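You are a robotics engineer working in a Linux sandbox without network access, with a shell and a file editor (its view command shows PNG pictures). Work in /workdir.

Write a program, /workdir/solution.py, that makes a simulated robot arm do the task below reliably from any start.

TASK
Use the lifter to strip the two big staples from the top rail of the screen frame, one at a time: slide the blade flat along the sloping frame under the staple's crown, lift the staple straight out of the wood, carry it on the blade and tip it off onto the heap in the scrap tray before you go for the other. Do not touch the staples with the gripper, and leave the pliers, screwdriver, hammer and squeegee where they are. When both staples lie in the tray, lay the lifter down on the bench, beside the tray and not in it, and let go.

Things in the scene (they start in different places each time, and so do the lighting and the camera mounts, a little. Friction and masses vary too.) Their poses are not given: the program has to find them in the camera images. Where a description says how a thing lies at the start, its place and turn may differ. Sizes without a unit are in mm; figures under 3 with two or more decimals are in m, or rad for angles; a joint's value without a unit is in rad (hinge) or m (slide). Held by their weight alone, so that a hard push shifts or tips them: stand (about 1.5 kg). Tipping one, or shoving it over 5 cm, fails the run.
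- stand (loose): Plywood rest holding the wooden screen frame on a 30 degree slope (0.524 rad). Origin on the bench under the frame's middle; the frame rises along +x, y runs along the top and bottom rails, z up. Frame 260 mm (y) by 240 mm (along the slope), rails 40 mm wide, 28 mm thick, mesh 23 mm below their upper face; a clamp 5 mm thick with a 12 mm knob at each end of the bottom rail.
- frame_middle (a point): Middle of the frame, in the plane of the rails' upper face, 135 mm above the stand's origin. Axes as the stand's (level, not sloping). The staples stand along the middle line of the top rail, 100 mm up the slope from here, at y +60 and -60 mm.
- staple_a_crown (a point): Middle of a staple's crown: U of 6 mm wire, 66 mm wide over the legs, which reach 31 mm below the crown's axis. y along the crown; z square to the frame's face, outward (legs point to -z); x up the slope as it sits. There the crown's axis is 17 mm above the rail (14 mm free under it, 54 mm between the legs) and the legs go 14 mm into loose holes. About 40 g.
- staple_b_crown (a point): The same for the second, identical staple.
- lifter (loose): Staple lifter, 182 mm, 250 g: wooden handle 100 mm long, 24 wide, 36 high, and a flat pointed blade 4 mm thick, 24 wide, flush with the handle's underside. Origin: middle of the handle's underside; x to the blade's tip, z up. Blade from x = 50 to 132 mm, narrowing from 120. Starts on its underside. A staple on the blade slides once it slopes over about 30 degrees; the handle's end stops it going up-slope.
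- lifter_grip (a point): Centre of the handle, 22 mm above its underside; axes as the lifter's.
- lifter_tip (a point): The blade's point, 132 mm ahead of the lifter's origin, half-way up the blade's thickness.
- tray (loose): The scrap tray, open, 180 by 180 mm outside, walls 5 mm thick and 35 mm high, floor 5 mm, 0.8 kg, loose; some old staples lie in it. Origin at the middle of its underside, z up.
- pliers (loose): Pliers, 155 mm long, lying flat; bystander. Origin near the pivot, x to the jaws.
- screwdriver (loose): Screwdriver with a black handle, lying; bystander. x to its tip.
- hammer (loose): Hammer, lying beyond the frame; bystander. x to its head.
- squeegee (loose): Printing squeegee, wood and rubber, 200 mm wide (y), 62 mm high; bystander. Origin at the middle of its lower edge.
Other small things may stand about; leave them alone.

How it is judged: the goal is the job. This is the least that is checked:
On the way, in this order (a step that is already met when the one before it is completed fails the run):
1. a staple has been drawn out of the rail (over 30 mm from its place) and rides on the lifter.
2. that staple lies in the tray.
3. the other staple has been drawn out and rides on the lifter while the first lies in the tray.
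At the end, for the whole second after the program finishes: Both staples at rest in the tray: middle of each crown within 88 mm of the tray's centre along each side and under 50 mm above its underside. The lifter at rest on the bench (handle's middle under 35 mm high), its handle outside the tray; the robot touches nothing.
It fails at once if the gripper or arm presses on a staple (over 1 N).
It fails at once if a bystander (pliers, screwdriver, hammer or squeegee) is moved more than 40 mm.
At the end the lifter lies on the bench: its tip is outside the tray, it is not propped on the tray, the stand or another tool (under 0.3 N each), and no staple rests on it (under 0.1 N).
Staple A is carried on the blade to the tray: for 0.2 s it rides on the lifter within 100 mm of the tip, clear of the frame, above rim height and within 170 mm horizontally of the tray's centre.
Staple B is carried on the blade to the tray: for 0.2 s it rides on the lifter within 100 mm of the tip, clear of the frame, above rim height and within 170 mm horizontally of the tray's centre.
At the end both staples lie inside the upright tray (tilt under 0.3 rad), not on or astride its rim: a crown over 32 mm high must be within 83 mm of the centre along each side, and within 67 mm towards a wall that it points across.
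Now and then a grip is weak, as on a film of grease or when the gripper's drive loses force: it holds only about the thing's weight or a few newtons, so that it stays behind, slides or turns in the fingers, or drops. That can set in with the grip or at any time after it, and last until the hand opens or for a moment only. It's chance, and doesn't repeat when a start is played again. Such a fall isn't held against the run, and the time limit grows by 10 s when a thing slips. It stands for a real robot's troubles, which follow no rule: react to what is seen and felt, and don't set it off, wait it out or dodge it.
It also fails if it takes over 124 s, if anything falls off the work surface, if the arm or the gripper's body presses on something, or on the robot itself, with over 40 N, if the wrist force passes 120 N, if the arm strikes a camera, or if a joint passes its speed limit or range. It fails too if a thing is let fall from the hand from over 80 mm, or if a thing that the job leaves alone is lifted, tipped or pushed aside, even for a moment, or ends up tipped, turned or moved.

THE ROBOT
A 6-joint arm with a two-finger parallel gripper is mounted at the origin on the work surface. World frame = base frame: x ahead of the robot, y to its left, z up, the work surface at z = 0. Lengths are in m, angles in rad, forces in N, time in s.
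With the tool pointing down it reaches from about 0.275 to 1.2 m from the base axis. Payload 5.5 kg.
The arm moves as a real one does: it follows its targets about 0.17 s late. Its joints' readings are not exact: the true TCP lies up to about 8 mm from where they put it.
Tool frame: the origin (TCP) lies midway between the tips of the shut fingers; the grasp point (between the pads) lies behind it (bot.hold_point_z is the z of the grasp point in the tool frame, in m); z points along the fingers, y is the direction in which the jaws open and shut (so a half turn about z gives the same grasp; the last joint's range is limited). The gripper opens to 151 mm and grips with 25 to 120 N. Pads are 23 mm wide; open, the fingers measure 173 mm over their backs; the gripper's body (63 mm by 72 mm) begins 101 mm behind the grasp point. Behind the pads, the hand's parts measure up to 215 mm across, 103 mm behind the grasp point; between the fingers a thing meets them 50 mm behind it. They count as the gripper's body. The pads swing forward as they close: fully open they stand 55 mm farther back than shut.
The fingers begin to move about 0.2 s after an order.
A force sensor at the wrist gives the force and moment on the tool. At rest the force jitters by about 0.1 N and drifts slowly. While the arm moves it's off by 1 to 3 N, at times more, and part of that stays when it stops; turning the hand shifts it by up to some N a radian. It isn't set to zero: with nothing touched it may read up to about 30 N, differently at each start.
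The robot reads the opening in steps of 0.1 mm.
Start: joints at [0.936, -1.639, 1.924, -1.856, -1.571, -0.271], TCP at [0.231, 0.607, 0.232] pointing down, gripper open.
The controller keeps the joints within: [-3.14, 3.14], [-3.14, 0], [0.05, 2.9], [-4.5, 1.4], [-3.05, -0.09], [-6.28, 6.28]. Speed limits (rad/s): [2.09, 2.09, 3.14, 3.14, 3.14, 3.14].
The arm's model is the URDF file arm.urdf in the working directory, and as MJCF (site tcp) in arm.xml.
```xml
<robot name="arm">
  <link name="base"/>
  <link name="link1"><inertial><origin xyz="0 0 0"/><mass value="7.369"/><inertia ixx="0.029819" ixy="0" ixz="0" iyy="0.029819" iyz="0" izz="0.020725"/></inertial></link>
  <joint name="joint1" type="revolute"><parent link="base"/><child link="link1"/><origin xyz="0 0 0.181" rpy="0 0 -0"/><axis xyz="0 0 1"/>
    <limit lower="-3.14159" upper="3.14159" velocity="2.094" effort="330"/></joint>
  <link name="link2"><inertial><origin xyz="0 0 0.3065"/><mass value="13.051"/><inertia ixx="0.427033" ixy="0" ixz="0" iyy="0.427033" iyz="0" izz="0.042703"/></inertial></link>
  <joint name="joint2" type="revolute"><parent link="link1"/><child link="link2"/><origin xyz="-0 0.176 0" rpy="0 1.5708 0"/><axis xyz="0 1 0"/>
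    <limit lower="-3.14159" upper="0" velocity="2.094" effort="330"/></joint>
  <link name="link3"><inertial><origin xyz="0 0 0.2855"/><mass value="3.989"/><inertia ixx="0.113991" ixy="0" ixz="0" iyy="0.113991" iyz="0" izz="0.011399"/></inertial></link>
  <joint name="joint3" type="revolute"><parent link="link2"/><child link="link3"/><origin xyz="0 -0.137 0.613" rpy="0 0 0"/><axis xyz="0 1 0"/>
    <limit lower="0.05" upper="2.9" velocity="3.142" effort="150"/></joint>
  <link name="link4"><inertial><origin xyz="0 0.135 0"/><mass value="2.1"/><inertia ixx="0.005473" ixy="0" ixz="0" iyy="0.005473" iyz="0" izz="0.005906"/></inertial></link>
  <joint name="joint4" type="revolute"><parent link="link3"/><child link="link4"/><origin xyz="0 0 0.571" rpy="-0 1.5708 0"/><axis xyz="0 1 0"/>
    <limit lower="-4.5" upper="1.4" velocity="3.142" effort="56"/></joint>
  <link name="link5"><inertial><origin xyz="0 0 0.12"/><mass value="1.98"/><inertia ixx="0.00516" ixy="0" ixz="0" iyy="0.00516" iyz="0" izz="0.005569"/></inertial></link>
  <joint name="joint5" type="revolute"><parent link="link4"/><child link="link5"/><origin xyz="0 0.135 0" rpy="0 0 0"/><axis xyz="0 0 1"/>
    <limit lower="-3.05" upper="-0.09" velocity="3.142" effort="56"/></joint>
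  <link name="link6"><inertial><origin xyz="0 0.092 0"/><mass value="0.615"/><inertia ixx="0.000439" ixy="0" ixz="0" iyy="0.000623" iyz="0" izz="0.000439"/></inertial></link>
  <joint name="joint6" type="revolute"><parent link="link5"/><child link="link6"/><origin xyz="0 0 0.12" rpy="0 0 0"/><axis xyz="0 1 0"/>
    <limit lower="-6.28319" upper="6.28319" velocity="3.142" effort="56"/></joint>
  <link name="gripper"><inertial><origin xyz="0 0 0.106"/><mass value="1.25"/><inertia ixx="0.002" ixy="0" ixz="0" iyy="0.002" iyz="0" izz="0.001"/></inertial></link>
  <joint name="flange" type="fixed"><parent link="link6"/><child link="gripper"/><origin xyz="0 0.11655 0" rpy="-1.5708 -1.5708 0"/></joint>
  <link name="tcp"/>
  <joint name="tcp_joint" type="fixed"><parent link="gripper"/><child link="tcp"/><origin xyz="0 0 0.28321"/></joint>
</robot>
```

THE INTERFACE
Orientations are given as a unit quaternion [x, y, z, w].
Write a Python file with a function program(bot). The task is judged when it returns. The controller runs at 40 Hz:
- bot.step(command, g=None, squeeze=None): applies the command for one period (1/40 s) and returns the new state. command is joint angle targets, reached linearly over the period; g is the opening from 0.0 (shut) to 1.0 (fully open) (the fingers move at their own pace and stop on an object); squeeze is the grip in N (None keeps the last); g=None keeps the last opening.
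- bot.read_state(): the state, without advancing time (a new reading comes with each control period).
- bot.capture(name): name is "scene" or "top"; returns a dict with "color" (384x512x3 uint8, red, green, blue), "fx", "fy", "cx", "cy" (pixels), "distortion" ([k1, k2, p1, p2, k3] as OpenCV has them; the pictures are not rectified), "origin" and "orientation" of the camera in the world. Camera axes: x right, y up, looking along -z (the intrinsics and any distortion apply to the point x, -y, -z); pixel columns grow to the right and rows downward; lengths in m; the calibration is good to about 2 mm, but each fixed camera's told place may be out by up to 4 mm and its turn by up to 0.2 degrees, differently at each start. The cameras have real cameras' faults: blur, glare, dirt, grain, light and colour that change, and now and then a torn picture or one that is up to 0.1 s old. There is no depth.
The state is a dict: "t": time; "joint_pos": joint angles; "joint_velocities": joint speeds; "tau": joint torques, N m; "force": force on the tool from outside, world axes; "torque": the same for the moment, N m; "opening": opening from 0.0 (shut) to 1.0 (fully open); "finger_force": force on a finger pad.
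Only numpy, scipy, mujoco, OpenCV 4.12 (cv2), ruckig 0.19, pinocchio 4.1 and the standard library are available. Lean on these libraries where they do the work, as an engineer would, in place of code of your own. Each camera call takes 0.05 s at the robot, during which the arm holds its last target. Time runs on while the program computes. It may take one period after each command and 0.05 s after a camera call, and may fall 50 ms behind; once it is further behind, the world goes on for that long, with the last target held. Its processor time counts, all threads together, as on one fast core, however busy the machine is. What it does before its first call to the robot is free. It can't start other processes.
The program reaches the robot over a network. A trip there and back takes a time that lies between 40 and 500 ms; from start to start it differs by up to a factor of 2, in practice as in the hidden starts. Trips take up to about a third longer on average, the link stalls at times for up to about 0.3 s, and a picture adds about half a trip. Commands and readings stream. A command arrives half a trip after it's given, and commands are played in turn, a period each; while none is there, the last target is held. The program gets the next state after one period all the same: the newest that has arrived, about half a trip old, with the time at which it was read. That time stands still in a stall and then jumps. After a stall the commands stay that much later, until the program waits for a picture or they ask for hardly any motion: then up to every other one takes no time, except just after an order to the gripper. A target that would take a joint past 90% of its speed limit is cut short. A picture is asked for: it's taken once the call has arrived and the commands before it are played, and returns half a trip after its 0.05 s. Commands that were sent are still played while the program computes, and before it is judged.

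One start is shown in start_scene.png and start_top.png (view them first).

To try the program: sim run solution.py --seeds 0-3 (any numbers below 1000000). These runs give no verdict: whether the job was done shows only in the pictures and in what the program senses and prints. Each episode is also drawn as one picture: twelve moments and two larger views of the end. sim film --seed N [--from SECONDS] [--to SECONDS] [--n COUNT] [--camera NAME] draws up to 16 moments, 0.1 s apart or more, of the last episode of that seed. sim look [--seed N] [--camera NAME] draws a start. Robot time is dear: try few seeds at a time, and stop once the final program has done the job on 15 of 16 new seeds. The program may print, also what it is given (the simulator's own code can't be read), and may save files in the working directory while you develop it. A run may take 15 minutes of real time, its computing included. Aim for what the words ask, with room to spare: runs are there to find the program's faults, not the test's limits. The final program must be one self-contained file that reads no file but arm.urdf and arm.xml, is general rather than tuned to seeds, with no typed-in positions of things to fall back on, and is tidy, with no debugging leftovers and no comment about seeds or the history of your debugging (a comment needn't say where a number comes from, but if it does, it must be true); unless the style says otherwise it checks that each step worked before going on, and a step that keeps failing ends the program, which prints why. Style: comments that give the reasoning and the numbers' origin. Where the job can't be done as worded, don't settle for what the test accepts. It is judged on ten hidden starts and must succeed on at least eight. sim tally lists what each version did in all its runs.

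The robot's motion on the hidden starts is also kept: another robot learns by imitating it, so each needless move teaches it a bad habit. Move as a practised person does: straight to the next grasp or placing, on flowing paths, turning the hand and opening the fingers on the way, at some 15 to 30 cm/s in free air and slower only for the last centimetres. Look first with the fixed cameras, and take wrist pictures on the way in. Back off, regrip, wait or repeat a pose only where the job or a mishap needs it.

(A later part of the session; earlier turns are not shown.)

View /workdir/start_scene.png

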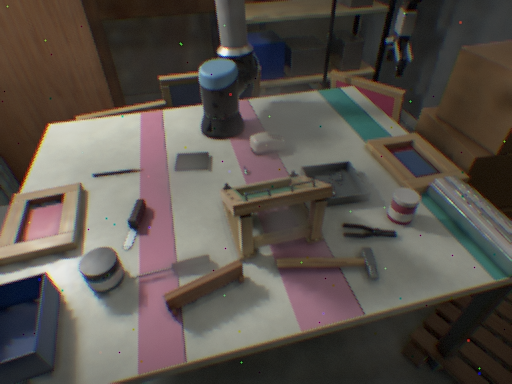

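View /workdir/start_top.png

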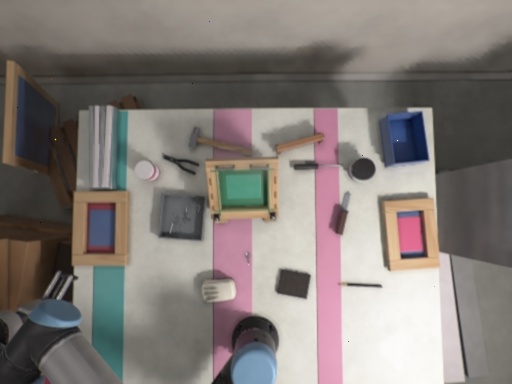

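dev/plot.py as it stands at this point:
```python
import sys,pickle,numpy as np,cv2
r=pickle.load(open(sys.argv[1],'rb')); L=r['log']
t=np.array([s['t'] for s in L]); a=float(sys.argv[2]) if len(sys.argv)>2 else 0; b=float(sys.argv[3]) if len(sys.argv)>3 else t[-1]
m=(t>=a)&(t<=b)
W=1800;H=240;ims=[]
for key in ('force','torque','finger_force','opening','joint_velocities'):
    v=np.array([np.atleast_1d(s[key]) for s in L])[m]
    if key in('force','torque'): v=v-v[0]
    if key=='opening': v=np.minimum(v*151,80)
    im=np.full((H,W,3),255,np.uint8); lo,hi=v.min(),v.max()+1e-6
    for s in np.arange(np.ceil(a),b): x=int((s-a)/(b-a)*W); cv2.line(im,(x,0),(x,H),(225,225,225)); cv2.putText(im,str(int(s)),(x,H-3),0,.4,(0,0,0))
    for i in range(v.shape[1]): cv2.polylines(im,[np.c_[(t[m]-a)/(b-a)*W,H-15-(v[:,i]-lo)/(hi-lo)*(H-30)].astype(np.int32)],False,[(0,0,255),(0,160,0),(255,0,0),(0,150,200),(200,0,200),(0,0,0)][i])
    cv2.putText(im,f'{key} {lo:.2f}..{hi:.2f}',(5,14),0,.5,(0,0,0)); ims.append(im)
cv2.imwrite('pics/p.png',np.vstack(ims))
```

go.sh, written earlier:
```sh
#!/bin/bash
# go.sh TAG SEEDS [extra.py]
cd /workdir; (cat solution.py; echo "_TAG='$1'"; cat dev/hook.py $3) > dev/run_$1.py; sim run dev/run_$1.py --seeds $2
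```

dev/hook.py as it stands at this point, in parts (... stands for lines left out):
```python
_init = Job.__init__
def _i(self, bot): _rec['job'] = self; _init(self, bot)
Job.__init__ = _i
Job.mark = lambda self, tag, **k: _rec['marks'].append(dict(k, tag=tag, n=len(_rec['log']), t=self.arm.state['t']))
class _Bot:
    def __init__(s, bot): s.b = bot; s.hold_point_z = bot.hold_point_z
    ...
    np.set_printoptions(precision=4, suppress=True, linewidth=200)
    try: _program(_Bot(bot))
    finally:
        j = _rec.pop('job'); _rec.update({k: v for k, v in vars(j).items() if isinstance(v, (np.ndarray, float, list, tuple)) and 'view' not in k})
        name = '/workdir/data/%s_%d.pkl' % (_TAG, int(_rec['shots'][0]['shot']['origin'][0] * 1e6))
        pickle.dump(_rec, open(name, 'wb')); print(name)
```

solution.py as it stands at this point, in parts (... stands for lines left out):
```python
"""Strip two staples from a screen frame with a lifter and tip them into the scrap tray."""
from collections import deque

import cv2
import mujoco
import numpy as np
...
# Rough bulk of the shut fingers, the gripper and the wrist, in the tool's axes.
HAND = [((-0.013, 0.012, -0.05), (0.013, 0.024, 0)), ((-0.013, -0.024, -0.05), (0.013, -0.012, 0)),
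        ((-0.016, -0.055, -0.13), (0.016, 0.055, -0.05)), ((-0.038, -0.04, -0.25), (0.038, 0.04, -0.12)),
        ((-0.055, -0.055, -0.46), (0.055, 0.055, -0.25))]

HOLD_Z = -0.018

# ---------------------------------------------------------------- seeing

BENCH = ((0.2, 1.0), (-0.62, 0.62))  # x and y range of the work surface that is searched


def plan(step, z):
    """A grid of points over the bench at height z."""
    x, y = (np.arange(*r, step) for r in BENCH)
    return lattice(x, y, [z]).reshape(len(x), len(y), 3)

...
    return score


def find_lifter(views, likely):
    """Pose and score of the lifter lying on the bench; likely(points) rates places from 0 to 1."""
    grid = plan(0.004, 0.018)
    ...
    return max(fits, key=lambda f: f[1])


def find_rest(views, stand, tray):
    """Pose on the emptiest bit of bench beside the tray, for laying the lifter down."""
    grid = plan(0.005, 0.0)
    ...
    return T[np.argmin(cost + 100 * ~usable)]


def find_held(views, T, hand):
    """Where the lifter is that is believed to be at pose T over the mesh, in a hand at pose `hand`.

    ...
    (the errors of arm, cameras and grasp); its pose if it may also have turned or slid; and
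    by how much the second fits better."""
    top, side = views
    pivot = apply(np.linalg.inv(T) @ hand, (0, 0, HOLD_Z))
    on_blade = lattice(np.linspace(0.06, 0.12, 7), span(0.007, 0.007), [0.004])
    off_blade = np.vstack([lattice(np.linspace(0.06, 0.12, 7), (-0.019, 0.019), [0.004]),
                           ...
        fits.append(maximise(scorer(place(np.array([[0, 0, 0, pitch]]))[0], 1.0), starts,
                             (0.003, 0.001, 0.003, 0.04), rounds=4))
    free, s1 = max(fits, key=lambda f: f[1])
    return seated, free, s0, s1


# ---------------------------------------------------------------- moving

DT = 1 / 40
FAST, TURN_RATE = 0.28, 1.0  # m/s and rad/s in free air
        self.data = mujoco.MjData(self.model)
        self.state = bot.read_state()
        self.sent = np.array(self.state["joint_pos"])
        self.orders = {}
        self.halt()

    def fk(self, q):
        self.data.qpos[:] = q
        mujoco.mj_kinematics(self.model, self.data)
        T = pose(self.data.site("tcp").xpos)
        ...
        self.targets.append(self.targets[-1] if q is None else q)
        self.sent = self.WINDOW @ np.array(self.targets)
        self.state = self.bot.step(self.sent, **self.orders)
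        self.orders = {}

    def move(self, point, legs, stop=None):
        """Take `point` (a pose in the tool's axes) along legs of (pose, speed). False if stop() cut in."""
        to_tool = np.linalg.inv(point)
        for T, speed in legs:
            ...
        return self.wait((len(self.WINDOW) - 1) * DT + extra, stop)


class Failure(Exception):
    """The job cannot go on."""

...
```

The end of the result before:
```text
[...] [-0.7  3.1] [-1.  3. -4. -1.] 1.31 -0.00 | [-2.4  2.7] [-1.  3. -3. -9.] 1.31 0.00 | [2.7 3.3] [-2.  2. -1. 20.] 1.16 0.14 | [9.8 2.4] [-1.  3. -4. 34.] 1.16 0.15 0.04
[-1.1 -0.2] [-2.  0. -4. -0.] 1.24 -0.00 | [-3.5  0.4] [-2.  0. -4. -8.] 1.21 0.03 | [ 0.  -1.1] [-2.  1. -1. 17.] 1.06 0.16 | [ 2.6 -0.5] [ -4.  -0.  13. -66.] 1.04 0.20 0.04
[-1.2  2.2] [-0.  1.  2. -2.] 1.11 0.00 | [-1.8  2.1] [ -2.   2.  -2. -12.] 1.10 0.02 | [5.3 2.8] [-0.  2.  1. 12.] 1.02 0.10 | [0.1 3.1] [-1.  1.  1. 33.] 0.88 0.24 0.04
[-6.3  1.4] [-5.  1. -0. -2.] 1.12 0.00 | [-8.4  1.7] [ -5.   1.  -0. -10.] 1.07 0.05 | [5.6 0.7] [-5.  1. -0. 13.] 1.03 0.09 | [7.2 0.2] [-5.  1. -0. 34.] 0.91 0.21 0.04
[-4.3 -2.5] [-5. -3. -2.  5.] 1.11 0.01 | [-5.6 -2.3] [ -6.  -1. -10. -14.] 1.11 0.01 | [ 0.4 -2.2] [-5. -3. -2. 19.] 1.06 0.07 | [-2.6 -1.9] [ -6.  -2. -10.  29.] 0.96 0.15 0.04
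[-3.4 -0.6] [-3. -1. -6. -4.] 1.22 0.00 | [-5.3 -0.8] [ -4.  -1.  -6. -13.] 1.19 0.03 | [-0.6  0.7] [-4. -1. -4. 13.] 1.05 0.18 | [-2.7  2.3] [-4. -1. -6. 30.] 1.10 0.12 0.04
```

```bash
cd /workdir; python - <<'E'
s=open('solution.py').read()
def rep(a,b):
    global s
    assert s.count(a)==1,(a,s.count(a))
    s=s.replace(a,b)
rep('''HOLD_Z = -0.018

''','')
rep('''        ((-0.055, -0.055, -0.46), (0.055, 0.055, -0.25))]
''','''        ((-0.055, -0.055, -0.46), (0.055, 0.055, -0.25))]
# The lifter on its underside, on either side and on its back, in axes that stand under the handle's middle.
LYING = [pose((0, 0, z), roll=k * np.pi / 2) @ pose((0, 0, -0.018))
         for k, z in ((0, 0.018), (1, 0.012), (-1, 0.012), (2, 0.018))]


def staple_wires(leg):
    """A staple about its crown's middle: the ends of the crown that a blade leaves in sight, and the legs."""
    return np.array([wire for s in (1, -1) for wire in (((0, s * 0.015, 0), (0, s * 0.03, 0)),
                                                        ((0, s * 0.03, -0.002), (0, s * 0.03, -leg)))])

''')
a=s.index('def find_lifter(');b=s.index('def find_rest(')
s=s[:a]+'''def find_lifter(views, likely, ground=np.eye(4), attitudes=1, count=6):
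    """Pose and score of the lifter lying on the plane `ground` in one of the first `attitudes` ways.

    likely(points) rates places from 0 to 1."""
    grid = plan(0.004, 0.018)
    points = apply(ground, grid)
    brown = sum(v.at(points, v.brown) for v in views)
    fits = []
    for spot in rectangles(grid, brown, (0.055, 0.016), 0.012, np.radians(np.arange(-90, 90, 9)), count, likely(points)):
        for x0, lying in product((spot, spot + [0, 0, np.pi]), LYING[:attitudes]):
            score = lifter_score(views, ground @ flat(x0) @ lying)
            x, s = maximise(lambda X, r: score(ground @ flat(X) @ lying, r),
                            around(x0, span(0.028, 0.007), span(0.016, 0.004), span(0.28, 0.056)),
                            (0.004, 0.003, 0.04), rounds=6)
            T = ground @ flat(x) @ lying
            fits.append((T, s - 0.25 * (1 - likely(T[:3, 3]))))
    return max(fits, key=lambda f: f[1])


def find_fallen(views, place, stand, tray):
    """Pose and score of a lifter that left the hand above `place`: on the bench, in the tray or on the frame."""
    def near(pts):
        return 1 - ramp(np.linalg.norm(pts[..., :2] - place[:2], axis=-1), 0.15, 0.3)

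    def on_stand(pts):
        return gap(pts, flat(stand), *STAND_HALF) == 0

    def in_tray(pts):
        return gap(pts, flat(tray), *TRAY_HALF) == 0

    # Each plane has its own idea of "ahead", so that the bench's search grid covers it.
    mesh = flat(stand) @ FACE @ pose((-np.mean(BENCH[0]), 0, -0.012))
    fits = [find_lifter(views, lambda p: near(p) * ~on_stand(p) * ~in_tray(p), attitudes=4, count=2),
            find_lifter(views, lambda p: near(p) * in_tray(p), pose((0, 0, 0.015)), attitudes=3, count=1),
            find_lifter(views, lambda p: near(p) * on_stand(p), mesh, attitudes=3, count=2)]
    T, s = max(fits, key=lambda f: f[1])
    # It may be propped on a rim or a rail: let it tilt and rise, and believe that if it fits clearly better.
    score, level = lifter_score(views, T), upright(T)

    def tilted(X):
        return level @ pose(X[:, :3], X[:, 3], X[:, 4]) @ np.linalg.inv(level) @ T
    x, better = maximise(lambda X, r: score(tilted(X), r),
                         lattice(span(0.012, 0.006), span(0.004, 0.004), span(0.018, 0.006), [0], span(0.3, 0.06)),
                         (0.003, 0.002, 0.003, 0.03, 0.03))
    return (tilted(x[None])[0], better) if better > score(T[None], 0.85)[0] + 0.03 else (T, s)


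def upright(T):
    """For a lifter at pose T, axes under the handle's middle with z out of its uppermost face."""
    return max((T @ np.linalg.inv(lying) for lying in LYING), key=lambda U: U[2, 2])


'''+s[b:]
rep("from collections import deque\n","from collections import deque\nfrom itertools import product\n")
rep('''def find_held(views, T, hand):''','''def find_held(views, T, hand, hold_z):''')
rep("(0, 0, HOLD_Z)","(0, 0, hold_z)")
rep("    return seated, free, s0, s1\n","    return place(seated[None])[0], place(free[None])[0], s1 - s0\n")
rep('''# ---------------------------------------------------------------- moving
''','''def frame_shift(top, face, hand):
    """How far the frame appears from where it was found, having been nudged or because the picture is torn."""
    outline = Outline(top, FRAME, face, hand)
    shifts = lattice(span(0.012, 0.001), span(0.016, 0.001), [0])
    score = outline.score(pose(shifts) @ face, 1.0)
    return shifts[np.argmax(score)] if score.max() > score[len(shifts) // 2] + 0.03 else np.zeros(3)


def ridges(view, wires, Ts):
    """For each pose, how much the wires stand out from both their sides, and how much bluer they are."""
    uv = view.project(apply(Ts, wires.reshape(-1, 3))).reshape(len(Ts), -1, 2, 1, 2)
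    along = uv[:, :, 1] - uv[:, :, 0]
    length = np.linalg.norm(along, axis=-1, keepdims=True) + 1e-6
    across = along[..., ::-1] * [2.2, -2.2] / length  # the wire is about 2 pixels thick
    p = uv[:, :, 0] + np.linspace(0.1, 0.9, 5)[:, None] * along
    wire, left, right = (np.log(view.sample(q) + 0.05).mean(2) for q in (p, p + across, p - across))
    contrast = np.maximum(((wire - left) * (wire - right)).sum(-1), 0) ** 0.25
    blue = (wire - (left + right) / 2) @ [-0.5, -0.5, 1]
    return [np.average(v, axis=1, weights=length[0, :, 0, 0]) for v in (contrast, blue)]


def staple_in_rail(side, face, y):
    """Two measures of a staple standing at y. Steel may be dark or gleam, but is bluer than wood and mesh."""
    Ts = face @ pose(lattice([STAPLE_X], y + span(0.002, 0.002), CROWN_Z + span(0.002, 0.001)))
    contrast, blue = ridges(side, staple_wires(0.015), Ts)
    return np.array([contrast.max() ** 2, blue.max()])


def staple_on_blade(views, T):
    """How well a staple fits that hangs anywhere on the blade, at any skew and swing."""
    yaw = coords(T)[3]

    def score(X, _):
        Ts = pose(apply(T, X[:, :3]), yaw + X[:, 3], X[:, 4], X[:, 5])
        return sum(ridges(v, staple_wires(0.028), Ts)[0] for v in views) / 2
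    starts = lattice(np.arange(0.054, 0.11, 0.004), span(0.012, 0.004), [0.007], span(0.6, 0.15), [0], [0])
    return maximise(score, starts, (0.003, 0.003, 0.002, 0.1, 0.2, 0.1))[1]


def heap_change(before, after, tray):
    """How strongly thin lines have appeared on the tray's floor. Shadows are broad and are filtered out."""
    axis = span(0.078, 0.002)
    floor = apply(flat(tray), lattice(axis, axis, [0.012]).reshape(len(axis), len(axis), 3))
    changes = []
    for old, new in zip(before, after):
        d = cv2.GaussianBlur(np.log((new.at(floor).mean(-1) + 0.05) / (old.at(floor).mean(-1) + 0.05)), (0, 0), 0.8)
        thin = np.maximum(*(cv2.morphologyEx(d, op, np.ones((7, 7))) for op in (cv2.MORPH_TOPHAT, cv2.MORPH_BLACKHAT)))
        changes.append(np.percentile(thin, 97) - 2.5 * np.median(thin))  # the median stands for the grain
    return max(changes)


# ---------------------------------------------------------------- moving
''')
rep('''        self.orders = {}
        self.halt()
''','''        self.orders = {}   # for the gripper, sent with the next command
        self.guard = None  # called after every period; may raise
        self.halt()
''')
rep('''        self.orders = {}

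    def move''','''        self.orders = {}
        if self.guard:
            self.guard()

    def move''')
s=s[:s.index('class Failure(')]+'''# ---------------------------------------------------------------- the job

SQUEEZE = 80.0
# The tool's pose on the handle. It is a little ahead of the middle, towards the weight of the steel blade;
# the fingertips stay 13 mm off the bench, more than the arm's error; and the hand leans 0.2 rad forward,
# which keeps the wrist out of the arm's inner limit when the blade points up the slope.
GRASP = pose((0.010, 0, 0.013), pitch=0.2) @ pose(roll=np.pi)
# Point down by this much, the blade meets the rail with its springy point while the handle's heel,
# a far stiffer contact, is still 11 mm above the bottom rail.
DIP = 0.06
TIP_OFF = 0.9  # rad, well past the 30 degrees at which a staple starts to slide


class Failure(Exception):
    """The job cannot go on."""


class Mishap(Exception):
    """The lifter has slipped, dropped or bumped into something, and needs a fresh look and a fresh grip."""


class Job:
    def __init__(self, bot):
        self.bot, self.arm = bot, Arm(bot)
        self.no_load = np.array(self.arm.state["force"])
        self.held = np.linalg.inv(GRASP)  # the lifter's pose in the tool's axes
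        self.holding = False
        self.committed = False            # a staple is coming out or riding, so that the only way is on
        self.weak_for = 0
        self.heap = None                  # pictures from before a staple was tipped off, until it is seen in the tray
        self.missing = 0                  # staples that left the rail and were not seen in the tray

    # ---- looking

    def look(self):
        return [View(self.bot.capture(name), shift) for name, shift in zip(("top", "scene"), self.shifts)]

    def survey(self, find):
        """Find the stand, the tray and, with find(views), the lifter. Poor fits get new pictures."""
        good = np.array([0.44, 0.57, 0.48])  # just under what right fits score in ordinary pictures
        tries = []
        for _ in range(3):
            shots = [self.bot.capture(name) for name in ("top", "scene")]
            self.stand, stand_score, shifts = find_stand(*map(View, shots))
            views = [View(*pair) for pair in zip(shots, shifts)]
            self.tray, tray_score = find_tray(views, self.stand)
            lifter, lifter_score = find(views)
            quality = np.array([stand_score, tray_score, lifter_score]) / good
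            self.mark("survey", q=quality * good, L=coords(lifter), stand=self.stand, tray=self.tray)
            tries.append((quality, self.stand, self.tray, shifts, views, lifter))
            if quality.min() >= 1:
                break
        quality, self.stand, self.tray, self.shifts, views, lifter = max(tries, key=lambda t: t[0].min())
        if quality.min() < 0.7:
            raise Failure("cannot make out the " + ("stand", "tray", "lifter")[quality.argmin()])
        self.face = flat(self.stand) @ FACE
        return views, lifter

    def begin(self):
        views, self.home = self.survey(lambda views: find_lifter(
            views, lambda p: beside(self.stand, p) * (gap(p, flat(self.tray), *TRAY_HALF) > 0.15)))
        self.rest = find_rest(views, self.stand, self.tray)
        # The staple nearer the tray goes first, so that the second is never carried over a standing one.
        near = self.side_of(flat(self.tray)) * STAPLE_Y
        self.staples = [near, -near]
        self.standing = {y: staple_in_rail(views[1], self.face, y) for y in self.staples}
        # What is brown now, apart from the lifter, can be ignored if the lifter has to be looked for again.
        self.old_brown = [cv2.circle(cv2.dilate(v.brown, np.ones((3, 3))),
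                                     v.project(apply(self.home, (0.03, 0, 0.02))).astype(int).tolist(), 35, 0, -1)
                          for v in views]

    def look_again(self, place):
        """Take the empty hand out of the cameras' way and find the lifter, last known above `place`."""
        def find(views):
            for v, old in zip(views, self.old_brown):
                v.brown = np.maximum(v.brown - old, 0)
            return find_fallen(views, place, self.stand, self.tray)

        here = self.arm.goal @ self.held
        aside = pose((0.25, np.copysign(0.55, here[1, 3]), 0.25), coords(here)[3])
        self.arm.orders = dict(g=0.4)
        self.arm.move(self.held, [(raised(here, 0.06), 0.15)] + self.route(raised(here, 0.06), aside))
        self.arm.finish()
        return self.survey(find)[1]

    def side_of(self, T):
        return np.sign(apply(np.linalg.inv(self.face), T[:3, 3])[1])

    def on_face(self, x, y, z, pitch=DIP):
        return self.face @ pose((x, y, z), pitch=pitch)

    # ---- feeling

    def watch_grip(self):
        state = self.arm.state
        if state["opening"] < 0.08:  # half of what the handle reads
            self.holding = False
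            raise Mishap("the lifter left the fingers")
        self.weak_for = self.weak_for + 1 if state["finger_force"] < SQUEEZE / 3 else 0
        if self.weak_for >= 4 and not self.committed:
            raise Mishap("the grip went weak")
        # Near the bench the closing pads press the lifter down; higher up nothing should push this hard.
        if self.arm.measured[2, 3] > 0.06 and self.load() > 25:
            raise Mishap("the lifter bumped into something")

    def load(self):
        return np.linalg.norm(self.arm.state["force"] - self.no_load)

    def push(self, direction, newtons):
        """A stop() that fires when the force along `direction` has risen this much within 0.4 s.
        Over so short a time the sensor's drift does not matter."""
        recent = deque(maxlen=16)

        def stop():
            recent.append(self.arm.state["force"] @ direction)
            return recent[-1] - recent[0] > newtons
        return stop

    # ---- moving

    def route(self, start, end, depth=2):
        """Legs for the lifter's pose: straight, but bent where it would graze the stand or come too near the base."""
        a, d = coords(start), coords(end) - coords(start)
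        d[3:] = wrap(d[3:])
        X = a + np.linspace(0.1, 0.9, 17)[:, None] * d
        T = pose(X[:, :3], *X[:, 3:].T)
        ends = apply(T, [(-0.05, 0, 0), (0.132, 0, 0)])
        uphill = np.clip(apply(np.linalg.inv(flat(self.stand)), ends)[..., 0], -0.06, 0.11)
        needed = FACE[2, 3] + uphill * np.tan(SLOPE) + 0.05 - 3 * np.maximum(gap(ends, flat(self.stand), *STAND_HALF) - 0.04, 0)
        detour = np.c_[X[:, :2] * np.maximum(0.34 / np.hypot(*X[:, :2].T) - 1, 0)[:, None],
                       np.maximum(needed - ends[..., 2], 0).max(1)]
        size = np.linalg.norm(detour, axis=1)
        if depth == 0 or size.max() < 0.01:
            return [(end, FAST)]
        via = pose(detour[size.argmax()]) @ T[size.argmax()]
        return self.route(start, via, depth - 1) + self.route(via, end, depth - 1)

    def pick(self, lifter):
        """Grip the handle from its uppermost face and lift it clear."""
        arm, seat = self.arm, upright(lifter)
        # Of the two grasps half a turn apart, take the one that keeps the wrist as it is.
        grasp = max((GRASP, GRASP @ pose(yaw=np.pi)), key=lambda G: (seat @ G)[:3, 0] @ arm.goal[:3, 0])
        point = np.linalg.inv(grasp)
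        above = [seat @ pose((0, 0, z)) for z in (0.08, 0.02)]
        arm.orders = dict(g=0.4)  # 60 mm: 18 mm to spare on either side of the handle
        legs = self.route(arm.goal @ point, above[0]) + [(above[1], 0.18), (seat, 0.08)]
        if not (arm.move(point, legs, lambda: self.load() > 15) and arm.finish(0, lambda: self.load() > 15)):
            arm.halt()
            raise Mishap("the fingers met something on the way to the handle")
        self.held = point @ np.linalg.inv(seat) @ lifter
        arm.orders = dict(g=0.0, squeeze=SQUEEZE)
        if arm.wait(1.8, lambda: arm.state["finger_force"] > 0.7 * SQUEEZE) or not 0.1 < arm.state["opening"] < 0.27:
            raise Mishap("no firm grip on the handle")
        self.holding, self.weak_for, arm.guard = True, 0, self.watch_grip
        arm.move(point, [(seat @ pose((0, 0, 0.04)), 0.15)])

    def let_go(self):
        self.holding, self.arm.guard = False, None
        self.arm.orders = dict(g=0.35)
        if self.arm.wait(2.5, lambda: self.arm.state["opening"] > 0.28):
            raise Failure("the fingers do not open")

    def turn_up(self):
        """The lifter was picked up on its side or back: roll it most of a quarter turn and let it settle."""
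        arm = self.arm
        lifter = arm.goal @ self.held
        seat = upright(lifter)
        point = np.linalg.inv(arm.goal) @ seat
        # It topples onto its underside from 39 degrees (half its width over the height of its centre of mass).
        # At 35 mm the rolled hand still clears the bench.
        rolled = self.home @ pose((0, 0, 0.035), roll=np.copysign(1.1, lifter[:3, 2] @ seat[:3, 1]))
        arm.move(point, self.route(seat, raised(self.home, 0.1)) + [(raised(rolled, 0.03), 0.2), (rolled, 0.08)])
        arm.finish(0.2)
        self.let_go()
        arm.move(point, [(rolled @ pose((0, 0, 0.06)), 0.15), (raised(self.home, 0.12), 0.2)])
        self.held = point

    def park(self):
        """Put down a lifter whose seat in the fingers is not known."""
        arm = self.arm
        arm.guard = None
        here = arm.goal @ self.held
        above = raised(self.home @ pose((0.05, 0, 0)), 0.12)
        arm.move(self.held, [(raised(here, 0.04), 0.15)] + self.route(raised(here, 0.04), above),
                 lambda: arm.state["opening"] < 0.08)
        if arm.state["opening"] >= 0.08:
            # In a light grip the bench swings it level; drawing it back keeps a hanging point from jamming.
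            arm.orders = dict(squeeze=25)
            legs = [(raised(self.home, 0.03), 0.12), (raised(self.home, 0.003), 0.04)]
            if not arm.move(self.held, legs, lambda: self.load() > 20):
                arm.halt()
        arm.finish()
        self.let_go()

    def hover(self, y):
        """Bring the blade over the mesh just short of the staple at y, and take pictures there."""
        arm, tip = self.arm, self.held @ TIP
        # 40 mm from the middle the whole blade shows against plain mesh. The way there is above the clamps' knobs.
        y = np.copysign(0.04, y)
        side = self.side_of(arm.goal @ tip)
        legs = [(self.on_face(0.06, y + side * 0.03, 0.045), FAST), (self.on_face(0.06, y, 0.028), 0.15)]
        if gap((arm.goal @ tip)[:3, 3], flat(self.stand), *STAND_HALF) > 0.02:
            edge = self.on_face(0.055, side * 0.17, 0.06, 0.1)
            arm.move(self.held, self.route(arm.goal @ self.held, edge @ np.linalg.inv(TIP)))
        arm.move(tip, legs)
        arm.finish(0.15)  # the arm runs 0.17 s late
        return self.look()

    def aim(self, views):
        """The blade's point in the tool's axes, such that it meets the frame as the cameras see both,
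        and how much lower than that it might hang."""
        hand = self.arm.goal
        for _ in range(2):
            seated, free, gain = find_held(views, hand @ self.held, hand, self.bot.hold_point_z)
            sag = ((seated - free) @ TIP)[:3, 3] @ self.face[:3, 2]
            shift = frame_shift(views[0], self.face, hand)
            self.mark("aim", d=(seated - hand @ self.held)[:2, 3], gain=gain, sag=sag, shift=shift)
            if gain < 0.05 or abs(sag) < 0.007:
                return np.linalg.inv(hand) @ pose(-shift) @ seated @ TIP, np.clip(sag, 0, 0.01) * (gain > 0.015)
            views = self.look()
        raise Mishap("the lifter has moved in the fingers")

    def slide_under(self, y, tip, sag):
        """Set the blade's point on the top rail and slide it under the crown. Returns the sliding height."""
        arm = self.arm
        uphill, out = self.face[:3, 0], self.face[:3, 2]
        # There are only 14 mm under the crown, so the rail's height is found by touch, on the strip between
        # its inner edge (x = 80 mm) and the crown. Slowly, for the news of a touch comes up to a second late.
        arm.move(tip, [(self.on_face(0.081, y, 0.011 + sag), 0.08), (self.on_face(0.089, y, 0.005 + sag), 0.03)])
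        touched = self.push(out, 1.1)
        if (arm.move(tip, [(self.on_face(0.086, y, -0.004), 0.007)], touched) and arm.finish(0.5, touched)
                and arm.move(tip, [(self.on_face(0.086, y, -0.008), 0.007)], touched) and arm.finish(0.6, touched)):
            raise Mishap("the blade gives way or finds no rail")
        arm.halt()
        # 2 mm up from where the touch was felt, the blade skims the wood without dragging the stand along.
        z = apply(np.linalg.inv(self.face), (arm.measured @ tip)[:3, 3])[2] + 0.002
        self.mark("touch", h=z - 0.002)
        if z > 0.009 + sag:
            raise Mishap("the blade met the frame too soon")
        try:
            # The point goes 50 mm past the crown, which leaves the handle 29 mm short of it.
            blocked = self.push(-uphill, 9)
            arm.move(tip, [(self.on_face(0.088, y, z), 0.03)])
            if not arm.move(tip, [(self.on_face(0.1, y, z, 0.02), 0.04), (self.on_face(0.15, y, z, 0.02), 0.06)], blocked):
                raise Mishap("the blade is blocked")
        except Mishap:
            arm.guard = None
            arm.halt()
            arm.move(tip, [(self.on_face(0.07, y, z + 0.002), 0.08)])
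            raise
        return z

    def draw_out(self, y, tip, z):
        """Lift square to the frame, along the staple's legs. True if the staple came along."""
        self.committed = True
        # The legs are out after 22 mm: 8 of play under the crown and 14 in the holes.
        self.arm.move(tip, [(self.on_face(0.15, y, z + 0.03, 0.02), 0.06), (self.on_face(0.15, y, z + 0.055, 0.02), 0.12)])
        self.arm.finish()
        views = self.look()
        left = np.mean(staple_in_rail(views[1], self.face, y) / np.maximum(self.standing[y], 0.03))
        riding = staple_on_blade(views, self.arm.goal @ tip @ np.linalg.inv(TIP))
        self.mark("lifted", left=left, riding=riding)
        # An empty rail keeps under half of its staple's marks and a loaded blade scores about 0.5, a bare one 0.3.
        if left - 0.7 > 2 * (riding - 0.42):
            self.committed = False
            return False
        self.heap = views
        self.staples.remove(y)
        return True

    def tip_off(self):
        """Carry the staple to the tray, point up so that it stays on, and let it slide off just above the heap."""
        arm, tip = self.arm, self.held @ TIP
        self.committed = True

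        def over_tray(x, z, pitch):
            return flat(self.tray) @ pose((x, 0, z), pitch=pitch)
        legs = []
        if gap((arm.goal @ tip)[:3, 3], flat(self.stand), *STAND_HALF) < 0.02:
            legs.append((self.on_face(0.12, self.side_of(flat(self.tray)) * 0.19, 0.065, 0.3), 0.25))
        # The staple leaves with some speed, so the point stops short of the middle. Its legs hang 25 mm
        # below the blade, which keeps them over the 35 mm rim on the way in.
        arm.move(tip, legs + [(over_tray(-0.015, 0.105, 0.0), 0.25), (over_tray(-0.035, 0.052, 0.45), 0.15),
                              (over_tray(-0.035, 0.047, TIP_OFF), 0.15)])
        arm.finish(0.25)
        arm.move(tip, [(over_tray(-0.025, 0.11, 0.55), 0.2)])
        self.committed = False

    def delivered(self, views):
        """Check that the staple last drawn out is in the tray. False if it still seems to be on the blade."""
        if self.heap is None:
            return True
        change = heap_change(self.heap, views, self.tray)
        self.mark("heap", change=change)
        if change < 0.025:
            if staple_on_blade(views, self.arm.goal @ self.held) > 0.45:
                return False
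            self.missing += 1
        self.heap = None
        return True

    def strip(self, y):
        """One try at the staple at y. Returns what went wrong, if anything."""
        views = self.hover(y)
        if not self.delivered(views):
            self.tip_off()
            return "a staple stayed on the blade"
        tip, sag = self.aim(views)
        z = self.slide_under(y, tip, sag)
        if not self.draw_out(y, tip, z):
            return "the staple stayed in the rail"
        self.tip_off()

    def lay_down(self):
        """One try at laying the lifter beside the tray. Returns what went wrong, if anything."""
        arm = self.arm
        arm.move(self.held, self.route(arm.goal @ self.held, raised(self.rest, 0.1)) + [(raised(self.rest, 0.04), 0.18)])
        arm.finish()
        if self.heap is not None and not self.delivered(self.look()):
            arm.move(self.held, [(raised(self.rest, 0.11), 0.2)])
            self.tip_off()
            return "a staple stayed on the blade"
        # The bench is at the height where the lifter was picked up. Pressing the whole underside on it
        # would cost 30 N a mm, so the point is set down and the handle is left 2.5 mm to settle.
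        down = self.rest @ pose((0, 0, 0.0025), pitch=0.02)
        landed = self.push((0, 0, 1), 6)
        arm.guard = None
        if not (arm.move(self.held, [(raised(down, 0.012), 0.08), (down, 0.03)], landed) and arm.finish(0.1, landed)):
            arm.halt()
        doubtful = arm.state["opening"] < 0.08 or (arm.goal @ self.held)[2, 3] > 0.01
        self.let_go()
        if doubtful:
            raise Mishap("the lifter did not come down as expected")
        arm.move(self.held, [(raised(self.rest, 0.1), 0.2)])
        arm.finish()

    def lies_well(self, lifter):
        """Whether a fallen lifter is already flat on the bench near the tray, and clear of it and of the stand."""
        outline = apply(lifter, lattice(np.linspace(-0.05, 0.132, 8), [0], [0.01]))
        return (outline[:, 2].max() < 0.035 and 0.025 < gap(outline, flat(self.tray), *TRAY_HALF).min() < 0.15
                and gap(outline, flat(self.stand), *STAND_HALF).min() > 0.03)

    def run(self):
        self.begin()
        lifter, setbacks = self.home, 0
        while True:
            try:
                if lifter is not None:
                    self.pick(lifter)
                    on_underside, lifter = upright(lifter)[:3, 2] @ lifter[:3, 2] > 0.5, None
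                    if not on_underside:
                        self.turn_up()
                        raise Mishap("the lifter had to be turned up")
                last = not self.staples
                trouble = self.lay_down() if last else self.strip(self.staples[0])
                if last and not trouble:
                    return
            except Mishap as mishap:
                trouble = mishap
            if trouble:
                setbacks += 1
                print(f"{self.arm.state['t']:.1f} s: {trouble}")
                if setbacks > 4:  # more would not fit in the time allowed
                    self.give_up(trouble)
            if isinstance(trouble, Mishap):
                lifter = self.recover()
                if not self.staples and self.lies_well(lifter):
                    return

    def recover(self):
        """Get the lifter out of the hand if it is still there, and find where it lies."""
        self.arm.guard, self.committed = None, False
        if self.holding:
            self.park()
        return self.look_again((self.arm.measured @ self.held)[:3, 3])

    def give_up(self, trouble):
        if self.holding:
            self.park()
            self.arm.move(self.held, [(raised(self.arm.goal @ self.held, 0.1), 0.2)])
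        self.arm.finish()
        raise Failure(f"too many setbacks, the last being that {trouble}")

    def mark(self, *a, **k):
        pass


def program(bot):
    job = Job(bot)
    try:
        job.run()
    except Failure as failure:
        print("Stopped:", failure)
        return
    if job.missing or job.heap is not None:
        print("The rail is stripped and the lifter laid down, but not every staple was seen to arrive in the tray.")
    else:
        print("Both staples are in the tray and the lifter lies beside it.")
'''
open('solution.py','w').write(s)
h=open('dev/hook.py').read()
h=h.replace("Job.mark = lambda self, tag, **k: _rec['marks'].append(dict(k, tag=tag, n=len(_rec['log']), t=self.arm.state['t']))",
"""def _mark(self, tag, **k):
    _rec['marks'].append(dict(k, tag=tag, n=len(_rec['log']), t=self.arm.state['t']))
    print(round(self.arm.state['t'], 1), tag, ' '.join(f'{a}={np.round(b, 4)}' for a, b in k.items()))
Job.mark = _mark""")
h=h.replace("and 'view' not in k","and k not in ('heap','old_brown')")
h=h.replace("        name = '/workdir","""        L = _rec['log']; n = np.array([np.linalg.norm(l['force'] - L[0]['force']) for l in L])
        print('peaks', [(round(L[i]['t'], 1), round(n[i])) for i in range(1, len(n) - 1) if n[i] > 9 and n[i] >= n[max(0, i - 20):i + 20].max()])
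        name = '/workdir""")
open('dev/hook.py','w').write(h)
E
dev/go.sh b 6-9
```

```text
seed 6: ran (40.88 s, 0.84 s of it while the program computed)
  peaks (forces smoothed over 0.04 s; joint_speed as a share of its limit): {'wrist_N': 20.8, 'joint_speed': 0.37}
  printed:
    0.0 survey q=[0.4999 0.622  0.5999] L=[0.4021 0.365  0.     0.3005 0.     0.    ] stand=[0.5913 0.0329 0.0715] tray=[ 0.402  -0.3176 -0.0998]
    7.2 aim d=[0.0006 0.001 ] gain=-0.0005 sag=0.0013 shift=[0. 0. 0.]
    11.0 touch h=-0.0021
    13.4 lifted left=0.4536 riding=0.6866
    21.1 heap change=0.0917000025510788
    21.1 aim d=[-0.0011 -0.0018] gain=0.0019 sag=-0.0019 shift=[0. 0. 0.]
    24.8 touch h=-0.0016
    27.2 lifted left=0.015 riding=0.5119
    35.2 heap change=0.0934000015258789
    Both staples are in the tray and the lifter lies beside it.
    peaks [(4.8, 37)]
    /workdir/data/b_526877.pkl
seed 7: ran (38.61 s, 0.82 s of it while the program computed)
  peaks (forces smoothed over 0.04 s; joint_speed as a share of its limit): {'wrist_N': 20.73, 'joint_speed': 0.4}
  printed:
    0.0 survey q=[0.4923 0.6063 0.6178] L=[ 0.4756 -0.2836  0.      0.0187  0.      0.    ] stand=[0.6075 0.0228 0.0003] tray=[0.4555 0.3635 0.1709]
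    8.9 aim d=[-0.0029 -0.0011] gain=-0.0012 sag=0.0009 shift=[0. 0. 0.]
    11.7 touch h=0.0008
    14.1 lifted left=-0.1704 riding=0.5225
    21.2 heap change=0.05640000104904175
    21.2 aim d=[-0.0014  0.0006] gain=0.0002 sag=0.0008 shift=[0. 0. 0.]
    24.1 touch h=-0.0
    26.5 lifted left=0.2757 riding=0.5959
    33.6 heap change=0.06700000166893005
    Both staples are in the tray and the lifter lies beside it.
    peaks [(6.5, 41)]
    /workdir/data/b_487210.pkl
seed 8: ran (40.21 s, 0.86 s of it while the program computed)
  peaks (forces smoothed over 0.04 s; joint_speed as a share of its limit): {'wrist_N': 22.11, 'joint_speed': 0.36}
  printed:
    0.0 survey q=[0.4788 0.6303 0.65  ] L=[ 0.4316 -0.2941  0.      0.0098  0.      0.    ] stand=[ 0.5861 -0.0176 -0.0737] tray=[0.3803 0.3556 0.0685]
    9.0 aim d=[ 0.0003 -0.0016] gain=0.0174 sag=0.0069 shift=[0. 0. 0.]
    12.7 touch h=0.0012
    15.2 lifted left=0.0584 riding=0.4797
    22.6 heap change=0.05810000002384186
    22.6 aim d=[0.0001 0.0007] gain=0.0035 sag=0.0018 shift=[0. 0. 0.]
    25.4 touch h=-0.0005
    27.9 lifted left=0.017 riding=0.5941
    35.3 heap change=0.121799997985363
    Both staples are in the tray and the lifter lies beside it.
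    peaks [(6.7, 39)]
    /workdir/data/b_520869.pkl
seed 9: ran (38.82 s, 0.81 s of it while the program computed)
  peaks (forces smoothed over 0.04 s; joint_speed as a share of its limit): {'wrist_N': 19.94, 'joint_speed': 0.36}
  printed:
    0.0 survey q=[0.5379 0.6931 0.6426] L=[0.4196 0.3844 0.     0.2736 0.     0.    ] stand=[0.6115 0.0027 0.1204] tray=[ 0.3807 -0.3535  0.0809]
    7.0 aim d=[-0.0024  0.0015] gain=0.0019 sag=-0.0005 shift=[0. 0. 0.]
    10.0 touch h=0.0007
    12.4 lifted left=0.5411 riding=0.4713
    20.2 heap change=0.09030000120401382
    20.2 aim d=[ 0.0002 -0.0002] gain=0.0077 sag=-0.0044 shift=[0. 0. 0.]
    23.3 touch h=-0.0004
    25.8 lifted left=-0.0194 riding=0.4013
    33.5 heap change=0.13410000503063202
    Both staples are in the tray and the lifter lies beside it.
    peaks [(4.3, 16)]
    /workdir/data/b_497972.pkl
seed 6 drawn, picture: /workdir/pics/film_21_6.png
seed 7 drawn, picture: /workdir/pics/film_21_7.png
seed 8 drawn, picture: /workdir/pics/film_21_8.png
seed 9 drawn, picture: /workdir/pics/film_21_9.png
4 run
```

View /workdir/pics/film_21_6.png

```bash
cd /workdir; python dev/plot.py data/b_497972.pkl 0 39; sim film --seed 9 --from 9.5 --to 17.5 --n 16
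```

View /workdir/pics/p.png

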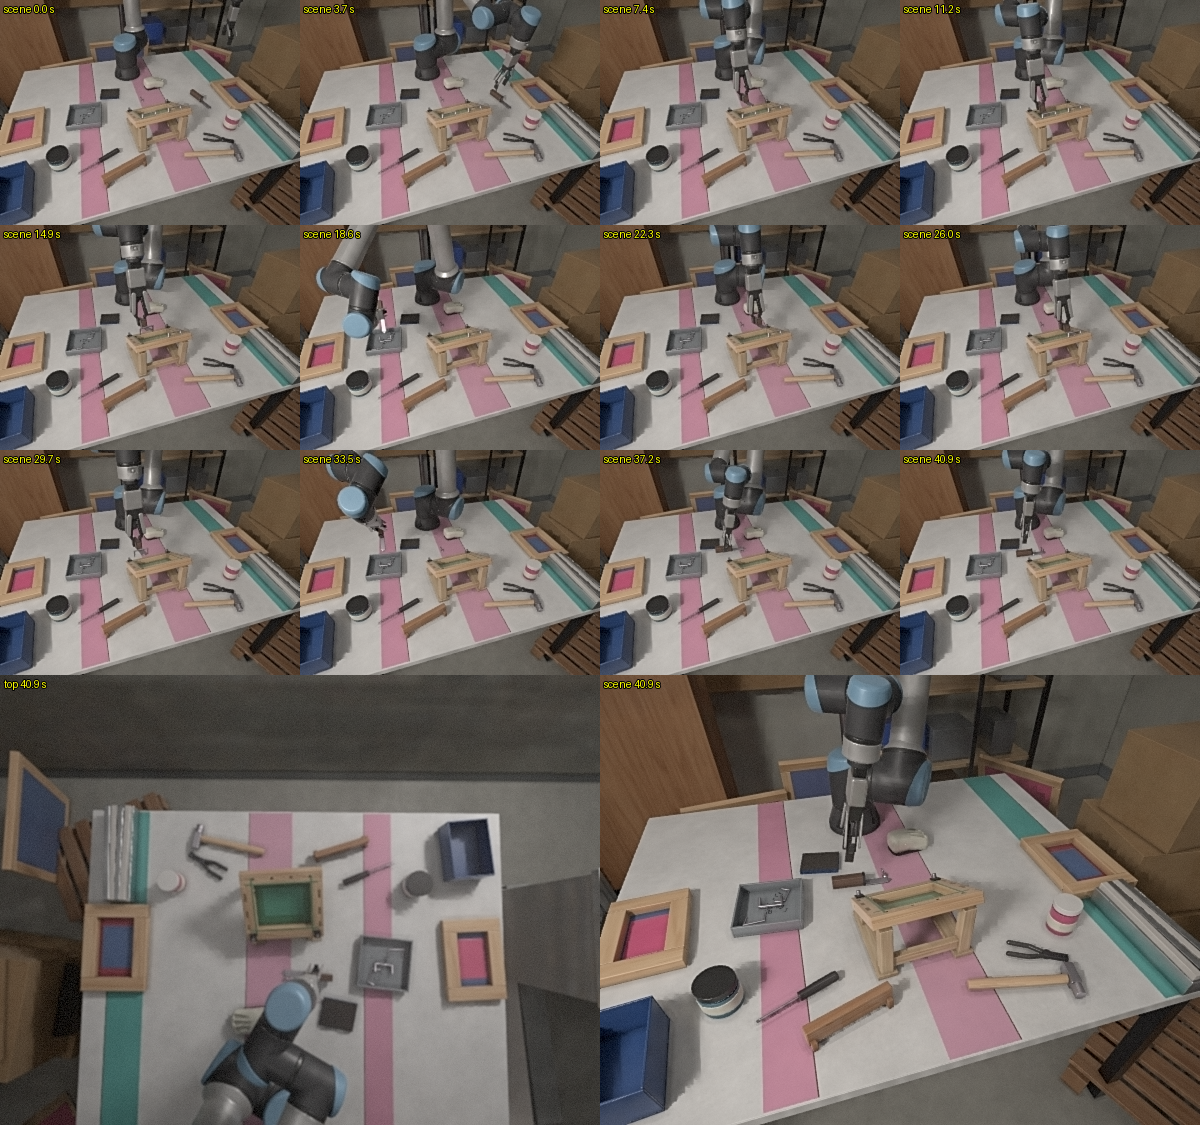

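```text
picture: /workdir/pics/part_0_9.png
```

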